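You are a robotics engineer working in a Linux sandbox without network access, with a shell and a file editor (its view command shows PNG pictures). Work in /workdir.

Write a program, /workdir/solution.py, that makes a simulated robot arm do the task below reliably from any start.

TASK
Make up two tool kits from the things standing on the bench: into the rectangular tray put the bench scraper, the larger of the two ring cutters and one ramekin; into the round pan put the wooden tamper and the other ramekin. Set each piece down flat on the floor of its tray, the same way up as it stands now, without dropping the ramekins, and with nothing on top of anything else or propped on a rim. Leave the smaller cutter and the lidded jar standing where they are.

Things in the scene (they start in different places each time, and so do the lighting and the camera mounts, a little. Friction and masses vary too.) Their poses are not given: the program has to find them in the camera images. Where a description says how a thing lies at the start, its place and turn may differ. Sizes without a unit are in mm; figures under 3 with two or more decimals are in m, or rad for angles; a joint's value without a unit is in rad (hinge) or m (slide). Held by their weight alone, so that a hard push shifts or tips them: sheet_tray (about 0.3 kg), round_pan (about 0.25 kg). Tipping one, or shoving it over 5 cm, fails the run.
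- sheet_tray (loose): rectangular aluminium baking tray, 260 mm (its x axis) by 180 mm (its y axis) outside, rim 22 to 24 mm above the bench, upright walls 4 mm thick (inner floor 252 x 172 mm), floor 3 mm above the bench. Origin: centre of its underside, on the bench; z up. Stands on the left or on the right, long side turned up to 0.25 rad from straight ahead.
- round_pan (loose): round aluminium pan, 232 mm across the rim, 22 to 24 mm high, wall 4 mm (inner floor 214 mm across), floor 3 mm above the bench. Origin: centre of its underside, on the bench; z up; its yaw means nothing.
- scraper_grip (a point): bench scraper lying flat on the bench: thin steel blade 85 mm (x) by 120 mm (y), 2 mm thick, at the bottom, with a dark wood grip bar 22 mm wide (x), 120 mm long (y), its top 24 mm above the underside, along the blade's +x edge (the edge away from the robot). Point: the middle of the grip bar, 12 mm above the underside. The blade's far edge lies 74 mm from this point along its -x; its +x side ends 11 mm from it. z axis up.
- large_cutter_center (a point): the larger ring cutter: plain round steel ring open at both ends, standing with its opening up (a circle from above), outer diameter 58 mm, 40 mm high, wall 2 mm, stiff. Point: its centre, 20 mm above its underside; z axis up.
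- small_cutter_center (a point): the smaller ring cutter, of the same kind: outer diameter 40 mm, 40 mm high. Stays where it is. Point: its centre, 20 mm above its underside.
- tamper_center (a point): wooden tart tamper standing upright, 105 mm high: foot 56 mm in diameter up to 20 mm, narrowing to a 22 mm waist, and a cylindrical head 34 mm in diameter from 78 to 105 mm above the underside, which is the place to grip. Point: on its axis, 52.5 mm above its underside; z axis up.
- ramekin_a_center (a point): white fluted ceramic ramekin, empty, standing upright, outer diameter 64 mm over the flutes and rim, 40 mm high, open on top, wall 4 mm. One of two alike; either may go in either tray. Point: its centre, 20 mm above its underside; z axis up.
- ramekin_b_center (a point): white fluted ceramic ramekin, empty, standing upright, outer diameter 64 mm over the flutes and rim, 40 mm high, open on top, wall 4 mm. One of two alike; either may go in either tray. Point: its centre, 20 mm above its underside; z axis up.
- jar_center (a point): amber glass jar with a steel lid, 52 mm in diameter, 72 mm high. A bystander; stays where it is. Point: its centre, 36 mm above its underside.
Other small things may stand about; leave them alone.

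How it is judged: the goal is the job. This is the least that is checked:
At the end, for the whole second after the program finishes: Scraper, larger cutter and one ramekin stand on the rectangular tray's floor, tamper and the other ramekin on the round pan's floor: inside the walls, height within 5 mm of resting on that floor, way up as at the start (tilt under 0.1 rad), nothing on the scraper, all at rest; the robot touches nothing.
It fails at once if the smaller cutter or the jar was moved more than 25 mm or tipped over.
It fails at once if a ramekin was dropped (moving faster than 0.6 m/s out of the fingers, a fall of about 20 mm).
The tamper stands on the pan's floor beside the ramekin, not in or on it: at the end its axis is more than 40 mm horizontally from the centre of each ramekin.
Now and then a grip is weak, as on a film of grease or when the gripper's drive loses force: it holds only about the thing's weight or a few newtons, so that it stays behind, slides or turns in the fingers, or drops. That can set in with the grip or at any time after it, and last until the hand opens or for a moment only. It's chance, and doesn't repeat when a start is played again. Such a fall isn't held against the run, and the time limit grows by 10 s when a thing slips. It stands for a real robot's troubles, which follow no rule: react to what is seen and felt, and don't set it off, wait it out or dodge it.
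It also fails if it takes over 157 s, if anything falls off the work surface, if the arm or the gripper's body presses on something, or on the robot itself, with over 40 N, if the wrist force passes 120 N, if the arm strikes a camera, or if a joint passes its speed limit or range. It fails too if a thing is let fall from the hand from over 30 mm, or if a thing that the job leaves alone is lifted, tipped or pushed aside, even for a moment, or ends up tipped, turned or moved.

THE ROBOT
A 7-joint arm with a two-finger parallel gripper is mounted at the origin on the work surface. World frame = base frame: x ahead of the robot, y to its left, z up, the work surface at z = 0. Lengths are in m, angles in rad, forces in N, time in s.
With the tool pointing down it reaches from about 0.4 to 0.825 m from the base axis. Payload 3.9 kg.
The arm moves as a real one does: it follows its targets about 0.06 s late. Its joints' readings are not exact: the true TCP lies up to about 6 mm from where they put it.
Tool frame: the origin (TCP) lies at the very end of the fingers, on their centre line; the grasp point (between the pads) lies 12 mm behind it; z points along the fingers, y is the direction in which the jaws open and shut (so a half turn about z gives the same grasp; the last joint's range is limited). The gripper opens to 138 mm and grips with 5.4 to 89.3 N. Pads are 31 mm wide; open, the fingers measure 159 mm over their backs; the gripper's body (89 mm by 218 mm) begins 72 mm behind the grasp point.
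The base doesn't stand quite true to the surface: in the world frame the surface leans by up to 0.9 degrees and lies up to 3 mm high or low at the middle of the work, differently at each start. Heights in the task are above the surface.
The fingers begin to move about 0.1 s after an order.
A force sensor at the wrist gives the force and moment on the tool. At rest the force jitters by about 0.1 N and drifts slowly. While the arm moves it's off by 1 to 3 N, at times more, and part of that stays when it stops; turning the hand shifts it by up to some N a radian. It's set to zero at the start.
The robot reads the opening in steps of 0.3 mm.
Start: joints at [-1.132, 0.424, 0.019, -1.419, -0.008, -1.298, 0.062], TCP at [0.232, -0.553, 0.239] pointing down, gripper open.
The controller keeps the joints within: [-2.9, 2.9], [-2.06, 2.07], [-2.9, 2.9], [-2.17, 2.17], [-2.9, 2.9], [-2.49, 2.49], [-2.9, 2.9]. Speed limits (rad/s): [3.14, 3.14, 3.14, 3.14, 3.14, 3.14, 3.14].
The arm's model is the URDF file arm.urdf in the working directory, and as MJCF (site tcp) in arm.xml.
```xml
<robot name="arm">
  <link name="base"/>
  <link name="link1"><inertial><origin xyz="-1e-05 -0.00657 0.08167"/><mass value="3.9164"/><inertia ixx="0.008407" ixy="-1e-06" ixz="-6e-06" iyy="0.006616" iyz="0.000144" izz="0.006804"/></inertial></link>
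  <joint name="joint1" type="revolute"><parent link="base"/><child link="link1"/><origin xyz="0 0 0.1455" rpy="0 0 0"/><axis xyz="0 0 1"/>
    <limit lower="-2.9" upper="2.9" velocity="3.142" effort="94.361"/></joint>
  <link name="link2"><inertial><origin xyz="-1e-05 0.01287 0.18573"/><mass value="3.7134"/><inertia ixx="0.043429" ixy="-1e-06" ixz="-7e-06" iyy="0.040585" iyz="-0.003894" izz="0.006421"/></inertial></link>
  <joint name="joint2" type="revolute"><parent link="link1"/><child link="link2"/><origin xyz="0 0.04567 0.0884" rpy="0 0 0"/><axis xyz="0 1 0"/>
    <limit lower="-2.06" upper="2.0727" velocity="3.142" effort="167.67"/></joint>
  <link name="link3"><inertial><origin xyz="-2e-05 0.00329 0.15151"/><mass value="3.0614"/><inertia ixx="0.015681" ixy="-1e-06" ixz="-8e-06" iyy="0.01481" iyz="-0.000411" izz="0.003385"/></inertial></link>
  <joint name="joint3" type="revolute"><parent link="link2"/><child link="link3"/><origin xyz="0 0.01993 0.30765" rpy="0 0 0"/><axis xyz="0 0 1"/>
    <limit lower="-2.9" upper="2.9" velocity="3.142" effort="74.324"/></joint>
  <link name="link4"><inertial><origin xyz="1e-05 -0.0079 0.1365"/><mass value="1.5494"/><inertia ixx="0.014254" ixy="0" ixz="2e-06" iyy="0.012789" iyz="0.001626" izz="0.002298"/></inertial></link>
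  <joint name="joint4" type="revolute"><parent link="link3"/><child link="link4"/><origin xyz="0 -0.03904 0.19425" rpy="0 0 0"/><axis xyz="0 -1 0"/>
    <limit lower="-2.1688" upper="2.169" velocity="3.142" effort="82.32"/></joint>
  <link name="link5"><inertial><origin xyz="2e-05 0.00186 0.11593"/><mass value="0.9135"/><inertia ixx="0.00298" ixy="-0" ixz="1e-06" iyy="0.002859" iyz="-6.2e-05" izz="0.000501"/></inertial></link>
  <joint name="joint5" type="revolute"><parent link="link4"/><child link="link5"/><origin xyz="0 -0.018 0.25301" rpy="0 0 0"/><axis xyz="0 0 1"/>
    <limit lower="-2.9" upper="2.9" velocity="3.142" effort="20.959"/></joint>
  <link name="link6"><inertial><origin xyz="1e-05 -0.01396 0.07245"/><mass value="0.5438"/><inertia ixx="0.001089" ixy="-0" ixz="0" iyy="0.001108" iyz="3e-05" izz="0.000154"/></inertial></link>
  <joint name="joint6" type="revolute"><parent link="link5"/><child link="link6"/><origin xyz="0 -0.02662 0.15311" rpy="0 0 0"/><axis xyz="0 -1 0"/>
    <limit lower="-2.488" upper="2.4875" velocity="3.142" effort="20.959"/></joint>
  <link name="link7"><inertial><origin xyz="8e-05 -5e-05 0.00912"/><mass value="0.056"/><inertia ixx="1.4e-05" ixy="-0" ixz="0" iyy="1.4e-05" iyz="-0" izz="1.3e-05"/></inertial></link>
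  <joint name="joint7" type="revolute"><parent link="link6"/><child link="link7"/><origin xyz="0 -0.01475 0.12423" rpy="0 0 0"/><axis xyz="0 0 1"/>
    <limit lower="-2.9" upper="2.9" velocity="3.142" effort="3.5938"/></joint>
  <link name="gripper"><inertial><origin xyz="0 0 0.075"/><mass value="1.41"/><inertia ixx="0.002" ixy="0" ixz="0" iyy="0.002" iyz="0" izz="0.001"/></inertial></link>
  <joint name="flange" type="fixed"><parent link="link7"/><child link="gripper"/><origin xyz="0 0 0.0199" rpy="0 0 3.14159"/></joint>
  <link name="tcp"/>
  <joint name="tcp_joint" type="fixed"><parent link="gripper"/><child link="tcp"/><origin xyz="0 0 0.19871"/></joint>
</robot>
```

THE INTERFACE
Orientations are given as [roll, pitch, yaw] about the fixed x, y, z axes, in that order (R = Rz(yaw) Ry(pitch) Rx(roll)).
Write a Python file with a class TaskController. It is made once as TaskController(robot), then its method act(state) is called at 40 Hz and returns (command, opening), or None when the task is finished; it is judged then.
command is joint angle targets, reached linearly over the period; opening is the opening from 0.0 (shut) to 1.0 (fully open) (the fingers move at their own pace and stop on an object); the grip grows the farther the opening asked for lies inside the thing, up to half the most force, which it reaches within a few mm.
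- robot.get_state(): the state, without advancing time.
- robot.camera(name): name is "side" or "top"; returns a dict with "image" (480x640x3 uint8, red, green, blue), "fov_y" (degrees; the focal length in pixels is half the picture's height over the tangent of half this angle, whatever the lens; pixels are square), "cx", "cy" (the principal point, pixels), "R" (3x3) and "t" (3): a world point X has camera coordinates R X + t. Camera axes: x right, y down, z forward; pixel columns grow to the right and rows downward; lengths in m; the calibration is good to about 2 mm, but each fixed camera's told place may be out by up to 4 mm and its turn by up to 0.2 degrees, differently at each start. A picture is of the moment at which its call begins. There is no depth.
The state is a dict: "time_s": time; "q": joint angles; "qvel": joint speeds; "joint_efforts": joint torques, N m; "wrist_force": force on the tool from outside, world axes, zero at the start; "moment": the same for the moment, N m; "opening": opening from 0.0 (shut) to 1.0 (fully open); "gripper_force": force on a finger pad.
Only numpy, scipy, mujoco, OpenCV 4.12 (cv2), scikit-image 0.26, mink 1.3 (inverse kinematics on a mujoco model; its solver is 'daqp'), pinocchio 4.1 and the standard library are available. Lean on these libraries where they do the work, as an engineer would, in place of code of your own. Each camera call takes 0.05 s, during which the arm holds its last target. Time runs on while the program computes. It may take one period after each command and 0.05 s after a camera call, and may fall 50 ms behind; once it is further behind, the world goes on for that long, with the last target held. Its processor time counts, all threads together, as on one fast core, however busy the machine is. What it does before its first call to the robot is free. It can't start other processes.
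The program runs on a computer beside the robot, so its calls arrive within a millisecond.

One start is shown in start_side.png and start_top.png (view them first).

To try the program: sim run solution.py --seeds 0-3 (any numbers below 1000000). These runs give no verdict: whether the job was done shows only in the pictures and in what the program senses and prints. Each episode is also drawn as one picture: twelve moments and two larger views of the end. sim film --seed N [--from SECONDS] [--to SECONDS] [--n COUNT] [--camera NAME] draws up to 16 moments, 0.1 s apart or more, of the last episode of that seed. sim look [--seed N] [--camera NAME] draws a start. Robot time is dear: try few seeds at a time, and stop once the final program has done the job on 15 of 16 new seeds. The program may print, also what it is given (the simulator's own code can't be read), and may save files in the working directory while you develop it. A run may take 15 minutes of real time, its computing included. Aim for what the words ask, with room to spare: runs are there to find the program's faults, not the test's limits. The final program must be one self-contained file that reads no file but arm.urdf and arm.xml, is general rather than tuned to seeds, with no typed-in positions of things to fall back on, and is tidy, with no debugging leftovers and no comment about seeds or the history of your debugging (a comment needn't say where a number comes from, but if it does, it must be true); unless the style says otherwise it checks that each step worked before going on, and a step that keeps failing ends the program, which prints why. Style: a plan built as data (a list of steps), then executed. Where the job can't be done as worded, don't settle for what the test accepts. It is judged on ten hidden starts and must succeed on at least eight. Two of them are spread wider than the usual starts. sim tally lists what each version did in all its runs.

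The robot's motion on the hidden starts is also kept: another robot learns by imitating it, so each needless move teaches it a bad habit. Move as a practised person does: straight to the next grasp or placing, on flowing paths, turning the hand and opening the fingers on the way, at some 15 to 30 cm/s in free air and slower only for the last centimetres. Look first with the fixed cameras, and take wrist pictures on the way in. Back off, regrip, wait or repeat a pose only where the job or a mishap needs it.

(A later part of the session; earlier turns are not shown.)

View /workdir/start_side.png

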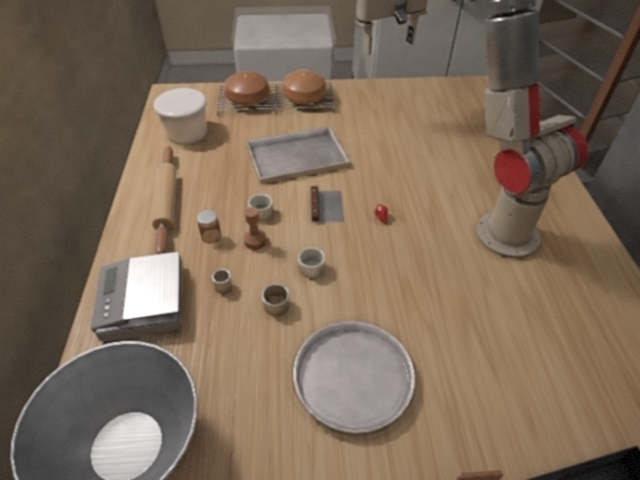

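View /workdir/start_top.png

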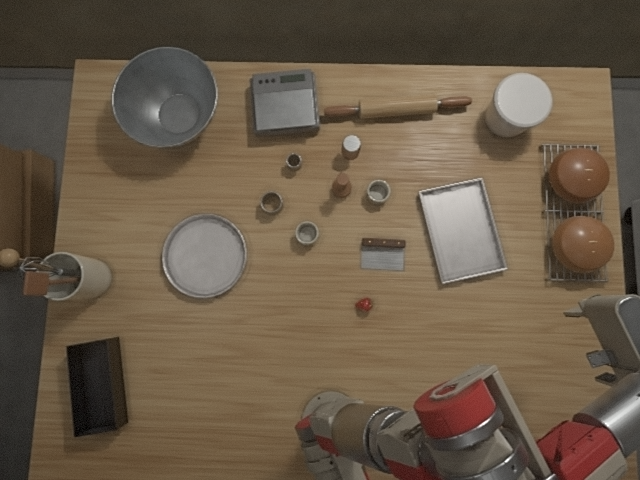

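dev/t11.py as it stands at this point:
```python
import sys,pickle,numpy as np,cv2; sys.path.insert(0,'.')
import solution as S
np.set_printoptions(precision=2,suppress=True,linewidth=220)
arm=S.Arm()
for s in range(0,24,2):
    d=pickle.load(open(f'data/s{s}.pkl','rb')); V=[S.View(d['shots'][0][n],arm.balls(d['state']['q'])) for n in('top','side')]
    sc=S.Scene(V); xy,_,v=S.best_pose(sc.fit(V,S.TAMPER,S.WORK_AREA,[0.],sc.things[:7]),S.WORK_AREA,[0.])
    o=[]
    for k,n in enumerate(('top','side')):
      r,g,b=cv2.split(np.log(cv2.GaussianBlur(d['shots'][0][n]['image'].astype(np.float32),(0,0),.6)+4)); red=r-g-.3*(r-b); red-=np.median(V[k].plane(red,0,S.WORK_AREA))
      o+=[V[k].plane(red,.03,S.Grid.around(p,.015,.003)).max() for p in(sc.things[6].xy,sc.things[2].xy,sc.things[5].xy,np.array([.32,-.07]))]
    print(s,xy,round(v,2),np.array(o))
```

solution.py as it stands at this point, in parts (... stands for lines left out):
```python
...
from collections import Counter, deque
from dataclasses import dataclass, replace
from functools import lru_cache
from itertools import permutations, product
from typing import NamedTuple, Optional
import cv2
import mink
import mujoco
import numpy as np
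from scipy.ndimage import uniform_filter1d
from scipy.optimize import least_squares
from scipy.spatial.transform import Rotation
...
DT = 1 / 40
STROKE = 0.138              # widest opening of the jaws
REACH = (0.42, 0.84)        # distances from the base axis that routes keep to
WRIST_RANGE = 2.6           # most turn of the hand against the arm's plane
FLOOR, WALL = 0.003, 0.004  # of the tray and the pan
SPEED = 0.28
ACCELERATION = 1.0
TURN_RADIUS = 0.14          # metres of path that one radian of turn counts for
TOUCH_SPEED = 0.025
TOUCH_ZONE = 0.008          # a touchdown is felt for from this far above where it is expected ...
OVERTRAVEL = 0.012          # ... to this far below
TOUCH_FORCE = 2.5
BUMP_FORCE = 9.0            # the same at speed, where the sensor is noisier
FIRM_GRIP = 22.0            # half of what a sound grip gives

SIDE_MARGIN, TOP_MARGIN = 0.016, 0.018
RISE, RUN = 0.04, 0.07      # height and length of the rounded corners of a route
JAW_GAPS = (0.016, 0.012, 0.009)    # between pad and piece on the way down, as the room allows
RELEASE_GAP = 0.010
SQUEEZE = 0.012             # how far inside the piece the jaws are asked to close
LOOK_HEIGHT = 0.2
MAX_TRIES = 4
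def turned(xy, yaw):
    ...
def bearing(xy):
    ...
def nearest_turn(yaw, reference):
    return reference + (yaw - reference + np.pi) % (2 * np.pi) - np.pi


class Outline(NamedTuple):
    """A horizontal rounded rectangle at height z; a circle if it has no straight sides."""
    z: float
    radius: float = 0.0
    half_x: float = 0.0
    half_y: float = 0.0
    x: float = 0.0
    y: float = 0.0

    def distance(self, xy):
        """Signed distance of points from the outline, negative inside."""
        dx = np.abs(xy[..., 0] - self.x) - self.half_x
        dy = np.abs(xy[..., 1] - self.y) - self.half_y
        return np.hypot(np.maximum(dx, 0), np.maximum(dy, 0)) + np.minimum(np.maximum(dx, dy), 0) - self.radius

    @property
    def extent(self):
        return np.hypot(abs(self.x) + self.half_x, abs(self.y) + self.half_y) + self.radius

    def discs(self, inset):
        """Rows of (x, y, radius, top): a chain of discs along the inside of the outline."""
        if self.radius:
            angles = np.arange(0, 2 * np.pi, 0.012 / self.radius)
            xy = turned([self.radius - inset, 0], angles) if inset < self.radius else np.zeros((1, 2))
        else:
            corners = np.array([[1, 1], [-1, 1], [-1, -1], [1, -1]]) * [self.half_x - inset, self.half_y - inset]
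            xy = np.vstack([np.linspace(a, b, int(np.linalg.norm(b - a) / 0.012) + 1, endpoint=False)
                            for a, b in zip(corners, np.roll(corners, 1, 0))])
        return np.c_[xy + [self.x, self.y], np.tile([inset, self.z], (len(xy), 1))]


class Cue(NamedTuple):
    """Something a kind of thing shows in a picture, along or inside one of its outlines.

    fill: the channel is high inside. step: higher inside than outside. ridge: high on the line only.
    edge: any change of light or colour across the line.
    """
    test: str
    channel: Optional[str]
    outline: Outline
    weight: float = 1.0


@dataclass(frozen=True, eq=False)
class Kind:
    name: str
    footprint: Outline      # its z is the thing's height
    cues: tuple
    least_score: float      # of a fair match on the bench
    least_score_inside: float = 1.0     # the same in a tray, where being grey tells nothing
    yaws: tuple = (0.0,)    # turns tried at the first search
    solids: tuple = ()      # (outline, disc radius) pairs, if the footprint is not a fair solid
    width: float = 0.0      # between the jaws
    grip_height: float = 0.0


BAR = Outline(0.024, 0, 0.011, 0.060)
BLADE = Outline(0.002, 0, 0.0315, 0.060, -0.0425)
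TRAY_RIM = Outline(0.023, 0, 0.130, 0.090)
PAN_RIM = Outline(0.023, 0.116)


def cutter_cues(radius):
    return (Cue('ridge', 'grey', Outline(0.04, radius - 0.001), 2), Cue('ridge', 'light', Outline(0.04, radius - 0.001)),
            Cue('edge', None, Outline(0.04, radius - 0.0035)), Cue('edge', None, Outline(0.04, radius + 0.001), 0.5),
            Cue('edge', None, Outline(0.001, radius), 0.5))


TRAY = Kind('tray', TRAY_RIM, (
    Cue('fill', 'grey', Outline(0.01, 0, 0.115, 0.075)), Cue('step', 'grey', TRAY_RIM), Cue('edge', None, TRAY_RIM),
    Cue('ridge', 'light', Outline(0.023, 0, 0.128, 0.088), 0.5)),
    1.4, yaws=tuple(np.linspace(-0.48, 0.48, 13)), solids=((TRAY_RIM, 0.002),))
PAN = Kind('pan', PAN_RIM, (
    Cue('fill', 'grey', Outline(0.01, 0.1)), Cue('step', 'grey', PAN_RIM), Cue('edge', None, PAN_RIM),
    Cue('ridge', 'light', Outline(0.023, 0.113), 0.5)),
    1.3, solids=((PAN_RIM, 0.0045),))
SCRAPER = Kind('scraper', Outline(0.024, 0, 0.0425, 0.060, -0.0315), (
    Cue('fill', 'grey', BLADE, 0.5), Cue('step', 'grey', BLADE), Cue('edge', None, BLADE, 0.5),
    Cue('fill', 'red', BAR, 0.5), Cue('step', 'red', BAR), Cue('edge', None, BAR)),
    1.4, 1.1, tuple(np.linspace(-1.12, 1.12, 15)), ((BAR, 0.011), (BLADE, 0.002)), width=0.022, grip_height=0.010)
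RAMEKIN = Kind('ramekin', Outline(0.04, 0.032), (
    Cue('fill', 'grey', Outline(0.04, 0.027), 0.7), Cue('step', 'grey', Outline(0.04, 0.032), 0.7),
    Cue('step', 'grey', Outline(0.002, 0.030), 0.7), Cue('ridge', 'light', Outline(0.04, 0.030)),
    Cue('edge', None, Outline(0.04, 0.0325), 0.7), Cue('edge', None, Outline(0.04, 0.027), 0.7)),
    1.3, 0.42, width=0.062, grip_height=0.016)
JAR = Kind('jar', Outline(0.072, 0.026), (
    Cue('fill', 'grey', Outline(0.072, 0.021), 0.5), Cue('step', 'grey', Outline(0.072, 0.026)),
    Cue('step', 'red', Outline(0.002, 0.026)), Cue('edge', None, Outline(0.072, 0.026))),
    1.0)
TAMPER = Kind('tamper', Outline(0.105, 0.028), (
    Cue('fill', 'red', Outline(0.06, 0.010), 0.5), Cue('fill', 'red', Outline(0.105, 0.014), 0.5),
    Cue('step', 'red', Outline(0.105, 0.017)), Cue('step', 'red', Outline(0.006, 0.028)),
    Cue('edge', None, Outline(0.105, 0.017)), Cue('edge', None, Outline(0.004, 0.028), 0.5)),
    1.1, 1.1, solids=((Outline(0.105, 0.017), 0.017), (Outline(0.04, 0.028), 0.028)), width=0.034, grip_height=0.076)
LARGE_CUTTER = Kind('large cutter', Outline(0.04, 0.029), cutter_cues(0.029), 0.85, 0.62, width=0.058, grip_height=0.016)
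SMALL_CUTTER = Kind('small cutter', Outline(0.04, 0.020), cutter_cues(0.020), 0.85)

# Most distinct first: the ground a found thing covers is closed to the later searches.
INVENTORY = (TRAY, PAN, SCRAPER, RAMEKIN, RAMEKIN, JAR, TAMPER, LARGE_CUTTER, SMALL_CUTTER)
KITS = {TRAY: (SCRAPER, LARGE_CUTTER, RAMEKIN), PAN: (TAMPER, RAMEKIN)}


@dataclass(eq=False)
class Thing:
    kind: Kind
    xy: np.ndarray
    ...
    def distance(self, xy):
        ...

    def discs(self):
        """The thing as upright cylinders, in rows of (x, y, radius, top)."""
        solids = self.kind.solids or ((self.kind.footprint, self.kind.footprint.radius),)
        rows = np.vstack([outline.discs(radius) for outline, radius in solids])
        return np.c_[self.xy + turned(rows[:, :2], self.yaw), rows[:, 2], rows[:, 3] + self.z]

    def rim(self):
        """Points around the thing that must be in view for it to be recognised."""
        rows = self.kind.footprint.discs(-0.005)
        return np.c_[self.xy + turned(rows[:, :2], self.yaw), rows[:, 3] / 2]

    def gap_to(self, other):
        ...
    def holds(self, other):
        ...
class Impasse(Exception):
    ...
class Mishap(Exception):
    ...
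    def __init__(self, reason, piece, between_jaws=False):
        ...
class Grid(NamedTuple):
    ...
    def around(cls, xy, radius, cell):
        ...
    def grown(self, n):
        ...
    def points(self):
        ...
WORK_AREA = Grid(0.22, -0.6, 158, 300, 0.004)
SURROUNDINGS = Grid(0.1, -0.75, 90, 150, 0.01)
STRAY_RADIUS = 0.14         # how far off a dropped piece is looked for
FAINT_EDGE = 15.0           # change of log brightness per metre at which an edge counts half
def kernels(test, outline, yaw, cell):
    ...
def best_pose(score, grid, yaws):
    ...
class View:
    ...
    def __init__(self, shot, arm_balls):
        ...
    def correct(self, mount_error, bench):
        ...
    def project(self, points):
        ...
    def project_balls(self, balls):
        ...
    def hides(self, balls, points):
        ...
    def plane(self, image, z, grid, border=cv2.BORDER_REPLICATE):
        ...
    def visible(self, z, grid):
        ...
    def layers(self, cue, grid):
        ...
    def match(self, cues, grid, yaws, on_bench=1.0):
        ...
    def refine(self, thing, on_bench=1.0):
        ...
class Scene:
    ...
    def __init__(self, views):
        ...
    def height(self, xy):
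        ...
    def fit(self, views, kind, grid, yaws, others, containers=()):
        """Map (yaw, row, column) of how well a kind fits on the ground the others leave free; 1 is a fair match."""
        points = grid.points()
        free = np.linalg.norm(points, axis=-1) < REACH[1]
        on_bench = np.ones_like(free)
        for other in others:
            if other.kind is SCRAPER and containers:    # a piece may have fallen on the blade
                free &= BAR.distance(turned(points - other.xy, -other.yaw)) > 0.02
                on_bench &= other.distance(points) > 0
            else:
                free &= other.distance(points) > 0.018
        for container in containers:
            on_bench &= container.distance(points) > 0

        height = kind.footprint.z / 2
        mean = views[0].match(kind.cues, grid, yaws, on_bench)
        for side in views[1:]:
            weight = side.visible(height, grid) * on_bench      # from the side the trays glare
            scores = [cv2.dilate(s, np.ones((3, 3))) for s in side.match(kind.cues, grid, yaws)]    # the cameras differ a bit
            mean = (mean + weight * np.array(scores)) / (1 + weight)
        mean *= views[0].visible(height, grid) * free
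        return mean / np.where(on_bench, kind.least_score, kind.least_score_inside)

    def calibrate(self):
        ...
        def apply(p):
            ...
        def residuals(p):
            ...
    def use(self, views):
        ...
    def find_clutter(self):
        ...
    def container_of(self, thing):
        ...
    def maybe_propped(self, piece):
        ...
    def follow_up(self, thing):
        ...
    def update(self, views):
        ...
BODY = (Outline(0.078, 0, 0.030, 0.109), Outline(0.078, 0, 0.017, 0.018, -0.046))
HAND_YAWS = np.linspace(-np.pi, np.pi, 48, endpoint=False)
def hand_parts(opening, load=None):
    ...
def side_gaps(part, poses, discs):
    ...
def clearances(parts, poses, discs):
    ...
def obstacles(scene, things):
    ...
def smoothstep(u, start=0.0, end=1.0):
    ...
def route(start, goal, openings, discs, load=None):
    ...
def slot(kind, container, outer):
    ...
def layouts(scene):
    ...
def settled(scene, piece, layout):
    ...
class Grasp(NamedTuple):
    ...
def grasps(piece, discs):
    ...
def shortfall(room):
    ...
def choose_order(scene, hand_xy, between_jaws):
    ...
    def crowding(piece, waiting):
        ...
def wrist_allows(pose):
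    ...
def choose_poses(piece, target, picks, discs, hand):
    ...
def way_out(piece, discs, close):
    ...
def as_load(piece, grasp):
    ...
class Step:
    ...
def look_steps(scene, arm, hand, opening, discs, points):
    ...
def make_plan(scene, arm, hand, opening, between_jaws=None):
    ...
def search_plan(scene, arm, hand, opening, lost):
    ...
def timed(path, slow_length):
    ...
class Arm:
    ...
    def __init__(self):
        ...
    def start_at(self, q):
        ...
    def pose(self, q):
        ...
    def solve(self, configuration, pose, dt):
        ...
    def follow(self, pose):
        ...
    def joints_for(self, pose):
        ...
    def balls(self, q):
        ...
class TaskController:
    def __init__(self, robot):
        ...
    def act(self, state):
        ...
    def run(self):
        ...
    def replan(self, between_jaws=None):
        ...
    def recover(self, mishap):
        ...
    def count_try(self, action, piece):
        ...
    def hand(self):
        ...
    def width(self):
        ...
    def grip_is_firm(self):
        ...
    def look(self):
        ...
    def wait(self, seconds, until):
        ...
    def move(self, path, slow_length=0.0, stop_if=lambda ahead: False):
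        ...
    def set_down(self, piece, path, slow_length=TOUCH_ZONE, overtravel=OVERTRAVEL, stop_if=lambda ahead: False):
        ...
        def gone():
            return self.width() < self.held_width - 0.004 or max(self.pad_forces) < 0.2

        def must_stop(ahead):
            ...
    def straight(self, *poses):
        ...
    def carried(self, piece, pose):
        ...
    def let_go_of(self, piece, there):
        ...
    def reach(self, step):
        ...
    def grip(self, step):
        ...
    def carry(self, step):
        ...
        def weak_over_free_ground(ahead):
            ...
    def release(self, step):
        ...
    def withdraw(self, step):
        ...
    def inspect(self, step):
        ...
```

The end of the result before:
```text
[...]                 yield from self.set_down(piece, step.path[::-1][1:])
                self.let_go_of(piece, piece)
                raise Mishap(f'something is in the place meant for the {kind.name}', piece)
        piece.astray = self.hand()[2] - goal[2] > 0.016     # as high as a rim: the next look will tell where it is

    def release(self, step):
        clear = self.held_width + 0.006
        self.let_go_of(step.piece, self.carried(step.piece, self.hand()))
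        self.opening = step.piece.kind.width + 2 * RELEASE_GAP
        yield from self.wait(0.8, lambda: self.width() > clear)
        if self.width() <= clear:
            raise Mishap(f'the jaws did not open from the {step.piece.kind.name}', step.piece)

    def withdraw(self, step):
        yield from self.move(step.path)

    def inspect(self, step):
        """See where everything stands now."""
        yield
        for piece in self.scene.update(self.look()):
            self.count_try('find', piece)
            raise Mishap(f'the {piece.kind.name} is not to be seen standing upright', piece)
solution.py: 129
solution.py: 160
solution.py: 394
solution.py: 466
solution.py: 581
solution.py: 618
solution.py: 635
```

```bash
cd /workdir; python - <<'E'
exec(open('dev/ed.py').read())
rep("self.width() < self.held_width - 0.004 or","self.width() < piece.kind.width - 0.008 or")
rep("KITS = {TRAY: (SCRAPER, LARGE_CUTTER, RAMEKIN), PAN: (TAMPER, RAMEKIN)}","CONTAINERS = (TRAY, PAN)")
s=s.replace("KITS","CONTAINERS").replace(".rim()",".border()").replace("def rim(self)","def border(self)")
rep("""        rims = np.vstack([future[piece].border() for piece in scene.pieces])
        steps += look_steps(scene, arm, hand, opening, obstacles(scene, future.values()), rims)""","""        borders = np.vstack([future[piece].border() for piece in scene.pieces])
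        steps += look_steps(scene, arm, hand, opening, obstacles(scene, future.values()), borders)""")
between("def cutter_cues","TRAY = Kind",'''def cutter_cues(radius):
    lip = Outline(0.04, radius - 0.001)
    return (Cue('ridge', 'grey', lip, 2), Cue('ridge', 'light', lip), Cue('edge', None, Outline(0.04, radius - 0.0035)),
            Cue('edge', None, Outline(0.04, radius + 0.001), 0.5), Cue('edge', None, Outline(0.001, radius), 0.5))


''')
rep("cutter_cues(0.029), 0.85, 0.62, width","cutter_cues(0.029), 0.85, 0.62,\n                    width")
rep("    least_score: float      # of a fair match on the bench\n    least_score_inside: float = 1.0     # the same in a tray, where being grey tells nothing","    fair_score: float       # of a match on the bench\n    fair_score_inside: float = 1.0      # the same in a tray, where being grey tells nothing")
s=s.replace("least_score","fair_score")
rep("    width: float = 0.0      # between the jaws\n    grip_height: float = 0.0\n","    width: float = 0.0      # between the jaws; only the pieces of the kits have one\n    grip_height: float = 0.0    # of the TCP above the underside\n")
rep("""            scores = [cv2.dilate(s, np.ones((3, 3))) for s in side.match(kind.cues, grid, yaws)]    # the cameras differ a bit
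""","""            slack = np.ones((3, 3))                             # the cameras disagree a little
            scores = [cv2.dilate(s, slack) for s in side.match(kind.cues, grid, yaws)]
""")
save()
E
awk 'length>120{print FNR": "$0}' solution.py; sed -n 330,755p solution.py
```

```text
468:             was_empty = np.all([piece.distance(points) > 0.02 for piece in self.first_places if piece.kind is thing.kind], 0)
583:     scraper, cutter, tamper = (next(p for p in scene.pieces if p.kind is kind) for kind in (SCRAPER, LARGE_CUTTER, TAMPER))
620:     if piece.astray and kind in (RAMEKIN, LARGE_CUTTER):    # it may stand so near a wall that the fingers must stay above
637:     rooms = {(piece, other): np.array([g.room for g in grasps(piece, surroundings if other is piece else other.discs())])
        for channel in ('light', 'warm'):
            layer = self.plane(self.channels[channel], cue.outline.z, grid)
            gx, gy = (cv2.Sobel(layer, -1, *order, scale=1 / (8 * grid.cell)) for order in ((0, 1), (1, 0)))
            cos2, sin2, power = cos2 + gx * gx - gy * gy, sin2 + 2 * gx * gy, power + gx * gx + gy * gy
        return [cos2 / power, sin2 / power]

    def match(self, cues, grid, yaws, on_bench=1.0):
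        """How well a thing at each yaw and cell fits the picture. Being grey counts only on the bench."""
        score = np.zeros((len(yaws), grid.rows, grid.columns), np.float32)
        for cue in cues:
            banks = [kernels(cue.test, cue.outline, yaw, grid.cell) for yaw in yaws]
            layers = self.layers(cue, grid.grown(len(banks[0][0]) // 2))
            weight = cue.weight * (on_bench if cue.channel == 'grey' else 1.0)
            for total, bank in zip(score, banks):
                for layer, kernel in zip(layers, bank):
                    total += weight * cv2.matchTemplate(layer, kernel, cv2.TM_CCORR)
        return score

    def refine(self, thing, on_bench=1.0):
        """The thing where its outlines fit this picture best."""
        grid = Grid.around(thing.xy, 0.014, 0.002)
        yaws = thing.yaw + np.linspace(-0.09, 0.09, 7) if len(thing.kind.yaws) > 1 else [0.0]
        cues = [cue for cue in thing.kind.cues if cue.test != 'fill']
        xy, yaw, _ = best_pose(self.match(cues, grid, yaws, on_bench), grid, yaws)
        return replace(thing, xy=xy, yaw=yaw)


class Scene:
    """What stands where, and how the bench lies."""

    def __init__(self, views):
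        self.views = self.first_views = views
        self.things = []
        for kind in INVENTORY:
            xy, yaw, score = best_pose(self.fit(views, kind, WORK_AREA, kind.yaws, self.things), WORK_AREA, kind.yaws)
            if score < 0.8:
                raise Impasse(f'the {kind.name} is not to be seen')
            self.things.append(views[0].refine(Thing(kind, xy, yaw)))
        self.containers = {thing.kind: thing for thing in self.things if thing.kind in CONTAINERS}
        self.pieces = [thing for thing in self.things if thing.kind.width]
        self.calibrate()
        self.clutter = self.find_clutter()
        self.first_places = [replace(piece) for piece in self.pieces]

    def height(self, xy):
        return xy @ self.bench[:2] + self.bench[2]

    def fit(self, views, kind, grid, yaws, others, containers=()):
        """Map (yaw, row, column) of how well a kind fits on the ground the others leave free; 1 is a fair match."""
        points = grid.points()
        free = np.linalg.norm(points, axis=-1) < REACH[1]
        on_bench = np.ones_like(free)
        for other in others:
            if other.kind is SCRAPER and containers:    # a piece may have fallen on the blade
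                free &= BAR.distance(turned(points - other.xy, -other.yaw)) > 0.02
                on_bench &= other.distance(points) > 0
            else:
                free &= other.distance(points) > 0.018
        for container in containers:
            on_bench &= container.distance(points) > 0

        height = kind.footprint.z / 2
        mean = views[0].match(kind.cues, grid, yaws, on_bench)
        for side in views[1:]:
            weight = side.visible(height, grid) * on_bench      # from the side the trays glare
            slack = np.ones((3, 3))                             # the cameras disagree a little
            scores = [cv2.dilate(s, slack) for s in side.match(kind.cues, grid, yaws)]
            mean = (mean + weight * np.array(scores)) / (1 + weight)
        mean *= views[0].visible(height, grid) * free
        return mean / np.where(on_bench, kind.fair_score, kind.fair_score_inside)

    def calibrate(self):
        """Fit the cameras' mount errors, the bench's plane and the things' places to both pictures at once."""
        heights = np.array([thing.kind.footprint.z for thing in self.things]) / 2
        sightings = [self.things, [self.views[1].refine(thing) for thing in self.things]]
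        pixels = [view.project(np.c_[[thing.xy for thing in seen], heights])
                  for view, seen in zip(self.views, sightings)]
        first = np.array([thing.xy for thing in self.things])
        middle = first.mean(0)

        def apply(p):
            self.mount_errors = p[:12].reshape(2, 6) * np.repeat([0.002, 0.0015], 3)
            slope = p[12:14] * 0.007
            self.bench = np.r_[slope, p[14] * 0.002 - slope @ middle]
            self.use(self.views)
            return first + p[15:].reshape(-1, 2) * 0.001

        def residuals(p):
            points = np.c_[apply(p), heights]
            misfit = [(view.project(points) - seen).ravel() / noise
                      for view, seen, noise in zip(self.views, pixels, (0.3, 0.7))]
            return np.concatenate([p[:15], *misfit])

        fit = least_squares(residuals, np.zeros(15 + first.size), loss='soft_l1', f_scale=2, max_nfev=8)
        for thing, xy in zip(self.things, apply(fit.x)):
            thing.xy = xy

    def use(self, views):
        self.views = views
        for view, error in zip(views, self.mount_errors):
            view.correct(error, self.bench)

    def find_clutter(self):
        """Discs for whatever else stands about: columns that are not bench-coloured in either picture."""
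        top, side = self.views
        odd = [top.not_bench * top.unhidden, np.maximum(side.not_bench, 1 - side.unhidden)]
        points = SURROUNDINGS.points()
        standing = np.all([thing.distance(points) > 0.012 + 0.4 * thing.kind.footprint.z for thing in self.things], 0)
        heights = np.zeros(standing.shape)
        for z in np.arange(0.01, 0.2, 0.015):
            standing &= top.plane(odd[0], z, SURROUNDINGS) > 0.5
            standing &= (side.plane(odd[1], z, SURROUNDINGS) > 0.5) | (side.visible(z, SURROUNDINGS) < 0.5)
            heights[standing] = z + 0.015
        found = heights > 0
        # Two views make a wide thing seem as tall as it is wide; such things count as just below the hand's body.
        _, labels, stats, _ = cv2.connectedComponentsWithStats(np.uint8(found))
        wide = stats[labels, cv2.CC_STAT_AREA] * SURROUNDINGS.cell ** 2 > 0.008
        heights[wide] = np.minimum(heights[wide], 0.085)
        return np.c_[points[found], np.full(found.sum(), SURROUNDINGS.cell), heights[found]]

    def container_of(self, thing):
        return next((container for container in self.containers.values() if container.holds(thing)), None)

    def maybe_propped(self, piece):
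        return piece.astray and any(piece.gap_to(container) < 0.015 if container.holds(piece) else
                                    piece.gap_to(container) < 0.005 for container in self.containers.values())

    def follow_up(self, thing):
        """Look for the thing where it should be or, if it is astray, around there; say whether it was found."""
        is_piece = thing in self.pieces
        others = [other for other in self.things if is_piece and other is not thing and other.kind not in CONTAINERS]
        containers = list(self.containers.values()) if is_piece else []
        yaws = [thing.yaw + yaw for yaw in thing.kind.yaws]
        grid = Grid.around(thing.xy, STRAY_RADIUS if thing.astray else 0.024, WORK_AREA.cell)
        score = self.fit(self.views[:1], thing.kind, grid, yaws, others, containers)
        if thing.astray:
            # Prefer what is near, and discount ground that looked like the piece before it could have come there.
            points = grid.points()
            was_empty = np.all([piece.distance(points) > 0.02 for piece in self.first_places if piece.kind is thing.kind], 0)
            before = self.fit(self.first_views[:1], thing.kind, grid, yaws, others, containers)
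            score -= np.maximum(before - 0.3, 0) * was_empty
            score -= 4 * np.maximum(np.linalg.norm(points - thing.xy, axis=-1) - 0.04, 0)
        xy, yaw, best = best_pose(score, grid, yaws)
        if best < (0.6 if thing.astray else 1):
            return False
        found = self.views[0].refine(Thing(thing.kind, xy, yaw), all(c.distance(xy) > 0 for c in containers))
        thing.xy, thing.yaw = found.xy, found.yaw
        thing.z = FLOOR if is_piece and self.container_of(thing) else 0.0
        return True

    def update(self, views):
        """Take in new pictures; return the pieces that were not found. What the arm hides is taken to stay."""
        self.use(views)
        for thing in self.things:
            if not thing.astray and not views[0].hides(views[0].arm_balls, thing.border()):
                thing.astray = not self.follow_up(thing) and thing in self.pieces
        return [piece for piece in self.pieces if piece.astray and not self.follow_up(piece)]


# ---------------------------------------------------------------- planning

# Parts of the hand in its own frame; z is the height of a part's underside above the TCP.
BODY = (Outline(0.078, 0, 0.030, 0.109), Outline(0.078, 0, 0.017, 0.018, -0.046))
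HAND_YAWS = np.linspace(-np.pi, np.pi, 48, endpoint=False)


def hand_parts(opening, load=None):
    fingers = tuple(Outline(0, 0, 0.0155, 0.00525, 0, side * (opening / 2 + 0.00525)) for side in (-1, 1))
    return fingers + BODY + ((load,) if load else ())


def side_gaps(part, poses, discs):
    """Horizontal gaps (pose, disc) between a part of the hand and the obstacles."""
    return part.distance(turned(discs[:, :2] - poses[:, None, :2], -poses[:, None, 3])) - discs[:, 2]


def clearances(parts, poses, discs):
    """For each pose, the least room between hand and obstacles, be it beside or above them."""
    discs = discs[np.linalg.norm(discs[:, :2] - poses[:, :2].mean(0), axis=1) < 0.2]
    return np.min([np.maximum(side_gaps(part, poses, discs), poses[:, 2:3] + part.z - discs[:, 3]).min(1, initial=1)
                   for part in parts], 0)


def obstacles(scene, things):
    return np.vstack([scene.clutter] + [thing.discs() for thing in things])


def smoothstep(u, start=0.0, end=1.0):
    u = np.clip((u - start) / (end - start), 0, 1)
    return u * u * (3 - 2 * u)


def route(start, goal, openings, discs, load=None):
    """Rows of (x, y, z, yaw, opening): up, across and down in one sweep, as short and low as the obstacles allow."""
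    u = (1 - np.cos(np.linspace(0, np.pi, 41))) / 2
    chord = goal[:2] - start[:2]
    length = max(np.linalg.norm(chord), 1e-3)
    run = min(RUN, length / 2)
    rises = [RISE if end[2] < LOOK_HEIGHT - RISE else 0.0 for end in (start, goal)]
    dip = sum(rise * (1 - np.sqrt(np.minimum(along * length / run, 1))) ** 2 for rise, along in zip(rises, (u, 1 - u)))
    yaw = start[3] + (goal[3] - start[3]) * smoothstep(u, 0.03, 0.92)
    opening = openings[0] + (openings[1] - openings[0]) * smoothstep(u, 0.15, 0.6)
    blend = np.clip(smoothstep(u), 1e-4, 1)
    first_heights = start[2] + 1.1 * rises[0] + np.arange(0, 0.15, 0.004)

    line = start[:2] + u[:, None] * chord
    discs = discs[np.linalg.norm(discs[:, None, :2] - line[::4], axis=-1).min(1) < 0.22]
    parts = hand_parts(opening[:, None], load)
    options = []
    for bow in product((0, 0.12, -0.12, 0.25, -0.25), (0, 0.15, -0.15)):
        aside = 3 * u * (1 - u) * (bow[0] * (1 - u) + bow[1] * u)
        poses = np.c_[line + aside[:, None] * turned(chord, np.pi / 2), np.zeros_like(u), yaw]
        needed = np.zeros_like(u)
        for part in parts:
            tall = discs[discs[:, 3] + TOP_MARGIN - part.z > min(start[2], goal[2])]
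            gaps = side_gaps(part, poses, tall)
            # What is close at either end already must merely not come much closer.
            margins = np.minimum(SIDE_MARGIN, np.minimum(gaps[0], gaps[-1]) - 0.002)
            margins[margins < -0.01] = SIDE_MARGIN
            over = np.where(gaps < margins, tall[:, 3] + TOP_MARGIN - part.z, 0).max(1, initial=0)
            needed = np.maximum(needed, over)
        needed[[0, -1]] = 0
        last_heights = np.max((needed + dip - first_heights[:, None] * (1 - blend)) / blend, 1)
        last_heights = np.maximum(last_heights, goal[2] + 1.1 * rises[1])
        best = np.argmin(first_heights + last_heights + 0.2 * np.abs(first_heights - last_heights))
        poses[:, 2] = first_heights[best] * (1 - blend) + last_heights[best] * blend - dip
        rows = np.vstack([np.r_[start, openings[0]], np.c_[poses, opening], np.r_[goal, openings[1]]])

        radii = np.linalg.norm(poses[:, :2], axis=1)
        cost = np.linalg.norm(np.diff(rows[:, :3], axis=0), axis=1).sum() + 0.05 * np.abs(bow).sum()
        cost += 20 * (max(min(REACH[0], radii[0], radii[-1]) - radii.min(), 0) + max(radii.max() - REACH[1], 0))
        if load:
            cost += 2 * poses[:, 2].mean()      # the lower a thing is carried, the less a slip matters
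        options.append((cost, rows))
    return min(options, key=lambda option: option[0])[1]


def slot(kind, container, outer):
    """Where a piece goes in its container; round pieces go on the side away from the middle if `outer`."""
    outward = np.sign(container.xy[1]) * (1 if outer else -1)
    if container.kind is PAN:
        offset = (np.clip(REACH[0] - np.linalg.norm(container.xy), 0, 0.02), 0.05 * outward)
        return Thing(kind, container.xy + turned(offset, bearing(container.xy)), z=FLOOR)
    if kind is SCRAPER:
        offset = (-0.034, 0)
    else:
        offset = (0.064 if outer else 0.044, outward * (TRAY_RIM.half_y - WALL - 0.017 - kind.footprint.radius))
    return Thing(kind, container.xy + turned(offset, container.yaw), container.yaw if kind is SCRAPER else 0.0, FLOOR)


def layouts(scene):
    """Every way of giving each piece a slot, as {piece: the piece where it will stand}."""
    tray, pan = scene.containers[TRAY], scene.containers[PAN]
    scraper, cutter, tamper = (next(p for p in scene.pieces if p.kind is kind) for kind in (SCRAPER, LARGE_CUTTER, TAMPER))
    ramekins = [piece for piece in scene.pieces if piece.kind is RAMEKIN]
    for (for_tray, for_pan), outer, tamper_outer in product(permutations(ramekins), (True, False), (True, False)):
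        yield {scraper: slot(SCRAPER, tray, True), cutter: slot(LARGE_CUTTER, tray, outer),
               for_tray: slot(RAMEKIN, tray, not outer),
               tamper: slot(TAMPER, pan, tamper_outer), for_pan: slot(RAMEKIN, pan, not tamper_outer)}


def settled(scene, piece, layout):
    """Whether the piece is in the right container and in the way of nothing else that belongs there."""
    home = scene.container_of(layout[piece])
    if piece.astray or not home.holds(piece):
        return False
    mates = [p for p in layout if p is not piece and scene.container_of(layout[p]) is home]
    return all(piece.gap_to(p) > -0.003 if home.holds(p) and not p.astray else piece.gap_to(layout[p]) > 0.004
               for p in mates)


class Grasp(NamedTuple):
    pose: np.ndarray
    opening: float
    room: float


def grasps(piece, discs):
    """The ways to take hold of a piece from above, each with the room it leaves for error."""
    kind = piece.kind
    if kind is SCRAPER:
        poses = [[*(piece.xy + turned([0, along], piece.yaw)), 0, piece.yaw + turn]
                 for along in (0, 0.016, -0.016) for turn in (-np.pi / 2, np.pi / 2)]
    else:
        poses = [[*piece.xy, 0, yaw] for yaw in HAND_YAWS]
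    result = []
    for gap in JAW_GAPS:
        low = np.array(poses) + [0, 0, piece.z + kind.grip_height, 0]
        rooms = clearances(hand_parts(kind.width + 2 * gap), low, discs)
        result += [Grasp(pose, kind.width + 2 * gap, min(room, gap + 0.004)) for pose, room in zip(low, rooms)]
    if piece.astray and kind in (RAMEKIN, LARGE_CUTTER):    # it may stand so near a wall that the fingers must stay above
        high = np.array(poses) + [0, 0, TRAY_RIM.z + 0.005, 0]
        opening = kind.width + 2 * JAW_GAPS[1]
        rooms = clearances(hand_parts(opening), high, discs)
        result += [Grasp(pose, opening, min(room, 0.005)) for pose, room in zip(high, rooms)]
    return result


def shortfall(room):
    """Cost, in metres of travel, of having little room."""
    return 0.3 * (np.maximum(0.02 - room, 0) / 0.01) ** 2


def choose_order(scene, hand_xy, between_jaws):
    """The (piece, target) pairs still to do, in the order with the least travel and the most room for the hand."""
    fixed = [thing for thing in scene.things if thing not in scene.pieces]
    surroundings = obstacles(scene, fixed)
    rooms = {(piece, other): np.array([g.room for g in grasps(piece, surroundings if other is piece else other.discs())])
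             for piece in scene.pieces for other in scene.pieces}

    @lru_cache(maxsize=None)
    def crowding(piece, waiting):
        return shortfall(np.min([rooms[piece, other] for other in waiting], 0).max())

    options = []
    for layout in layouts(scene):
        todo = [piece for piece in layout if not settled(scene, piece, layout)]
        travel, hindrance = {}, {}
        for piece in todo:
            target = layout[piece]
            carry = np.linalg.norm(target.xy - piece.xy)
            travel[None, piece] = np.linalg.norm(piece.xy - hand_xy) + carry
            way = np.linspace(piece.xy, target.xy, 20)
            reach = piece.kind.footprint.extent + 0.01
            for other in layout:
                travel[other, piece] = np.linalg.norm(piece.xy - layout[other].xy) + carry
                # Passing over another piece costs the climb: (while it waits, once it is placed).
                hindrance[piece, other] = [4 * (there.distance(way).min() < reach) * there.kind.footprint.z
                                           for there in (other, layout[other])]
                if other is not piece and target.gap_to(other) < 0.008:
                    hindrance[piece, other][0] += 10
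        for order in permutations(todo):
            cost = 5.0 * len(order) + 3.0 * (between_jaws in order[1:])
            for i, piece in enumerate(order):
                cost += travel[order[i - 1] if i else None, piece] + crowding(piece, frozenset(order[i:]))
                cost += sum(hindrance[piece, other][j < i] for j, other in enumerate(order) if j != i)
            options.append((cost, order, layout))
    _, order, layout = min(options, key=lambda option: option[0])
    return [(piece, layout[piece]) for piece in order]


def wrist_allows(pose):
    return np.abs(pose[..., 3] - bearing(pose)) < WRIST_RANGE


def choose_poses(piece, target, picks, discs, hand):
    """The grasp and the set-down pose with the most room and the least turning of the hand."""
    kind = piece.kind
    poses = np.array([grasp.pose for grasp in picks])
    poses[:, 3] = nearest_turn(poses[:, 3], bearing(piece.xy))
    if kind is SCRAPER:
        turn = nearest_turn(target.yaw - piece.yaw, 0)
        places = np.c_[target.xy + turned(poses[:, :2] - piece.xy, turn), poses[:, 2], poses[:, 3] + turn]
        cost = np.where(np.eye(len(poses)), 4 * np.linalg.norm(poses[:, :2] - piece.xy, axis=1), np.inf)
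    else:
        places = np.array([[*target.xy, 0, nearest_turn(yaw, bearing(target.xy))] for yaw in HAND_YAWS])
        cost = 0.05 * np.abs(places[:, 3] - poses[:, None, 3])
    places[:, 2] = target.z + kind.grip_height
    place_rooms = clearances(hand_parts(kind.width + 2 * RELEASE_GAP), places, discs)
    cost += 0.5 * shortfall(place_rooms) + 100 * ~wrist_allows(places)
    cost += (shortfall(np.array([grasp.room for grasp in picks])) + 100 * ~wrist_allows(poses)
             + 0.04 * np.abs(poses[:, 3] - hand[3]))[:, None]
    i, j = np.unravel_index(cost.argmin(), cost.shape)
    return picks[i]._replace(pose=poses[i]), places[j] + [0, 0, poses[i, 2] - piece.z - kind.grip_height, 0]


def way_out(piece, discs, close):
    """A small shift that takes the piece away from the obstacles, if any is that close."""
    shifts = np.vstack([[0, 0], turned([0.009, 0], np.linspace(0, 2 * np.pi, 16, endpoint=False))])
    gaps = (piece.distance(discs[:, :2] - shifts[:, None]) - discs[:, 2]).min(1, initial=1)
    return shifts[0] if gaps[0] > close else shifts[gaps.argmax()]


def as_load(piece, grasp):
    """The piece's footprint in the frame of the hand that holds it."""
    load = piece.kind.footprint._replace(z=piece.z - grasp[2])
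    x, y = turned(piece.xy + turned([load.x, 0], piece.yaw) - grasp[:2], -grasp[3])
    return load._replace(half_x=load.half_y, half_y=load.half_x, x=x, y=y)


@dataclass
class Step:
    action: str                         # the TaskController method that carries it out
    piece: Optional[Thing] = None
    path: Optional[np.ndarray] = None   # see route()
    target: Optional[Thing] = None      # the piece as it is to stand


def look_steps(scene, arm, hand, opening, discs, points):
    """Go to the nearest pose from which the arm hides none of the points from above, and look."""
    spots = [turned([radius, 0], angle) for radius in (0.4, 0.48) for angle in np.linspace(-1.32, 1.32, 23)]
    for xy in sorted(spots, key=lambda spot: np.linalg.norm(spot - hand[:2])):
        goal = np.r_[xy, LOOK_HEIGHT, np.clip(hand[3], bearing(xy) - WRIST_RANGE, bearing(xy) + WRIST_RANGE)]
        if not scene.views[0].hides(arm.balls(arm.joints_for(goal)) + [0, 0, 0, 0.01], points):
            break
    return [Step('withdraw', path=route(hand, goal, (opening, opening), discs)), Step('inspect')]


def make_plan(scene, arm, hand, opening, between_jaws=None):
    """The steps that take the scene as it is now to two finished kits; none if they are finished."""
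    steps = []
    future = {thing: thing for thing in scene.things}
    for piece, target in choose_order(scene, hand[:2], between_jaws):
        kind = piece.kind
        discs = obstacles(scene, [there for thing, there in future.items() if thing is not piece])
        regrip = piece is between_jaws and not steps
        picks = [Grasp(np.r_[hand[:2], piece.z + kind.grip_height, hand[3]], opening, RELEASE_GAP)] if regrip \
            else grasps(piece, discs)
        grasp, place = choose_poses(piece, target, picks, discs, hand)
        if grasp.room < 0 and not scene.maybe_propped(piece):
            raise Impasse(f'there is no room for the fingers around the {kind.name}')

        # Closing jaws centre the piece, so a grasp set off along their line draws it away from a close neighbour.
        shift = way_out(piece, discs, 0.012)
        jaw_line = turned([0, 1], grasp.pose[3])
        along = 0.6 * (shift @ jaw_line) * jaw_line
        pick = grasp.pose + np.r_[along, 0, 0]
        clear = grasp.pose + np.r_[shift, 0.5 * np.linalg.norm(shift), 0]

        if regrip:
            reach = np.c_[[hand, pick], [opening, opening]]
        else:
            reach = route(hand, pick, (opening, grasp.opening), np.vstack([discs, piece.discs()]))
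        carry = route(clear, place, (kind.width, kind.width), discs, as_load(piece, grasp.pose))
        steps += [Step('reach', piece, reach),
                  Step('grip', piece),
```

```bash
cd /workdir; python - <<'E'
exec(open('dev/ed.py').read())
rep("""            # What is close at either end already must merely not come much closer.
            margins = np.minimum(SIDE_MARGIN, np.minimum(gaps[0], gaps[-1]) - 0.002)
            margins[margins < -0.01] = SIDE_MARGIN
""","""            # Near its ends the route cannot keep the full margin, but it must win it on the way.
            at_ends = np.where(gaps[[0, -1]] > -0.008, gaps[[0, -1]] - 0.002, SIDE_MARGIN)
            margins = np.minimum(SIDE_MARGIN, np.minimum(at_ends[0] + widening, at_ends[1] + widening[::-1]))
""")
rep("    parts = hand_parts(opening[:, None], load)\n","    parts = hand_parts(opening[:, None], load)\n    widening = 0.3 * length * u[:, None]\n")
rep("SIDE_MARGIN, TOP_MARGIN = 0.016, 0.018","SIDE_MARGIN, TOP_MARGIN = 0.02, 0.018")
rep("""            was_empty = np.all([piece.distance(points) > 0.02 for piece in self.first_places if piece.kind is thing.kind], 0)
""","""            was_empty = np.all([p.distance(points) > 0.02 for p in self.first_places if p.kind is thing.kind], 0)
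""")
rep("""    scraper, cutter, tamper = (next(p for p in scene.pieces if p.kind is kind) for kind in (SCRAPER, LARGE_CUTTER, TAMPER))
""","""    by_kind = {piece.kind: piece for piece in scene.pieces}
    scraper, cutter, tamper = by_kind[SCRAPER], by_kind[LARGE_CUTTER], by_kind[TAMPER]
""")
rep("""    if piece.astray and kind in (RAMEKIN, LARGE_CUTTER):    # it may stand so near a wall that the fingers must stay above
""","""    if piece.astray and kind in (RAMEKIN, LARGE_CUTTER):
        # It may stand so near a wall that the fingers have to stay above the rim.
""")
rep("""    rooms = {(piece, other): np.array([g.room for g in grasps(piece, surroundings if other is piece else other.discs())])
""","""    # The room each grasp of a piece has from one other piece or, paired with itself, from all that stays.
    rooms = {(piece, other): [g.room for g in grasps(piece, surroundings if other is piece else other.discs())]
""")
rep("# Passing over another piece costs the climb: (while it waits, once it is placed).","# Another piece in the way costs a climb: [while it still waits, once it is placed].")
rep("""                if other is not piece and target.gap_to(other) < 0.008:
""","""                if other is not piece and target.gap_to(other) < 0.008:     # it stands in the slot
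""")
rep("""        picks = [Grasp(np.r_[hand[:2], piece.z + kind.grip_height, hand[3]], opening, RELEASE_GAP)] if regrip \\
            else grasps(piece, discs)
""","""        on_the_spot = Grasp(np.r_[hand[:2], piece.z + kind.grip_height, hand[3]], opening, RELEASE_GAP)
        picks = [on_the_spot] if regrip else grasps(piece, discs)
""")
rep("""        return piece.astray and any(piece.gap_to(container) < 0.015 if container.holds(piece) else
                                    piece.gap_to(container) < 0.005 for container in self.containers.values())""",
"""        return piece.astray and any(piece.gap_to(container) < 0.015 for container in self.containers.values())""")
rep("columns that are not bench-coloured in either picture","columns that are bench-coloured in neither picture")
rep("""        self.views = self.first_views = views
        self.things = []
""","""        self.views = self.first_views = views
        self.mount_errors = self.bench = None
        self.things = []
""")
save()
E
awk 'length>120{print FNR": "$0}' solution.py; python dev/off.py "range(0,24,2)" | cut -d']' -f2; python dev/stress.py 2 | awk '$11<12 || $13>110 || /no room/' | head -20
```

```text
 1674 ram h235 y-1.3 c27 > h63 y-1.3 c16 tam h141 y-1.3 c9 > h123 y-1.3 c48 ram h141 y-1.2 c10 > h72 y-1.2 c19 scr h83 y-1.9 c9 > h75 y-1.8 c47 lar h83 y-0.8 c8 > h82 y-1.8 c22 > h200 y-1.8 c10
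 1731 scr h238 y-1.5 c28 > h65 y-1.8 c29 ram h79 y-1.7 c8 > h63 y-1.7 c19 ram h87 y-1.2 c9 > h76 y-1.2 c25 tam h141 y-1.2 c9 > h127 y-1.2 c45 lar h139 y-1.7 c10 > h81 y-1.7 c22 > h200 y-1.7 c10
 1653 ram h232 y-2.5 c18 > h63 y-2.4 c22 tam h140 y-2.4 c9 > h132 y-2.4 c42 scr h146 y-1.3 c10 > h70 y-1.8 c28 lar h81 y-1.8 c8 > h63 y-1.8 c22 ram h86 y-0.9 c10 > h78 y-1.8 c25 > h200 y-1.8 c9
 1601 tam h230 y-0.8 c19 > h123 y-0.8 c31 scr h149 y-1.7 c10 > h124 y-1.6 c25 ram h81 y-2.4 c8 > h66 y-1.7 c19 ram h83 y-2.2 c9 > h91 y-2.2 c18 lar h83 y-1.7 c9 > h83 y-1.7 c22 > h200 y-1.7 c10
 1551 scr h238 y-2.0 c48 > h66 y-1.4 c39 tam h145 y-1.4 c8 > h122 y-1.4 c66 ram h139 y-1.7 c10 > h74 y-1.2 c19 lar h88 y-1.0 c9 > h63 y-1.4 c21 ram h91 y-1.4 c10 > h117 y-1.4 c25 > h200 y-1.4 c9
 1706 ram h232 y0.3 c22 > h62 y0.9 c22 lar h83 y1.3 c9 > h64 y1.4 c20 scr h84 y1.8 c10 > h64 y1.4 c12 tam h145 y1.4 c8 > h131 y1.4 c46 ram h145 y1.4 c10 > h81 y1.4 c22 > h200 y1.4 c9
 1642 tam h229 y-1.2 c25 > h123 y-1.2 c28 scr h145 y-1.2 c10 > h69 y-1.7 c42 ram h81 y-1.7 c8 > h66 y-1.7 c19 ram h87 y-0.9 c9 > h74 y-0.9 c19 lar h83 y-1.7 c9 > h118 y-1.7 c27 > h200 y-1.7 c10
 1635 ram h230 y-2.1 c30 > h63 y-2.1 c26 tam h140 y-2.1 c9 > h129 y-2.1 c40 scr h138 y-1.9 c10 > h66 y-1.4 c39 lar h84 y-1.6 c8 > h63 y-1.4 c17 ram h83 y-2.2 c10 > h82 y-1.4 c24 > h200 y-1.4 c9
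 1640 ram h235 y-2.1 c18 > h63 y-2.1 c18 scr h82 y-1.1 c9 > h68 y-1.7 c27 ram h81 y-1.7 c8 > h63 y-1.7 c19 tam h140 y-1.7 c9 > h129 y-1.7 c46 lar h143 y-1.7 c10 > h81 y-1.7 c22 > h200 y-1.7 c10
 1760 scr h229 y-1.4 c16 > h64 y-1.8 c16 ram h85 y-1.8 c8 > h65 y-1.8 c19 ram h85 y-2.1 c9 > h63 y-2.1 c22 tam h133 y-2.1 c9 > h133 y-2.1 c52 lar h143 y-1.8 c10 > h81 y-1.8 c27 > h200 y-1.4 c10
 1668 scr h232 y-1.9 c44 > h66 y-1.6 c40 ram h84 y-1.0 c8 > h63 y-1.0 c16 tam h146 y-1.0 c9 > h136 y-1.0 c62 ram h146 y-0.9 c10 > h71 y-0.9 c20 lar h84 y-2.2 c9 > h95 y-1.6 c17 > h200 y-1.6 c10
 1710 ram h230 y-2.1 c32 > h63 y-2.1 c27 tam h135 y-2.1 c9 > h130 y-2.1 c46 scr h143 y-1.3 c10 > h72 y-1.5 c41 ram h81 y-1.6 c8 > h62 y-1.6 c20 lar h83 y-1.6 c9 > h82 y-1.6 c27 > h200 y-1.6 c10
3 T 26 v 1.8 err 0.1 tilt 0.00 room 11 load 16 hi 67 turn 1.6 [ 0.37 -0.33] [0.5  0.29]
9 T 27 v 1.5 err 1.4 tilt 0.01 room 9 load 13 hi 76 turn 1.3 [0.35 0.25] [ 0.52 -0.31]
15 T 25 v 1.2 err 0.0 tilt 0.00 room 11 load 14 hi 63 turn 2.0 [ 0.57 -0.35] [0.37 0.28]
32 T 27 v 1.9 err 0.1 tilt 0.00 room 9 load 13 hi 66 turn 2.6 [ 0.55 -0.33] [0.52 0.24]
34 T 26 v 1.9 err 0.1 tilt 0.00 room 9 load 16 hi 79 turn 2.2 [0.55 0.33] [ 0.46 -0.35]
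```

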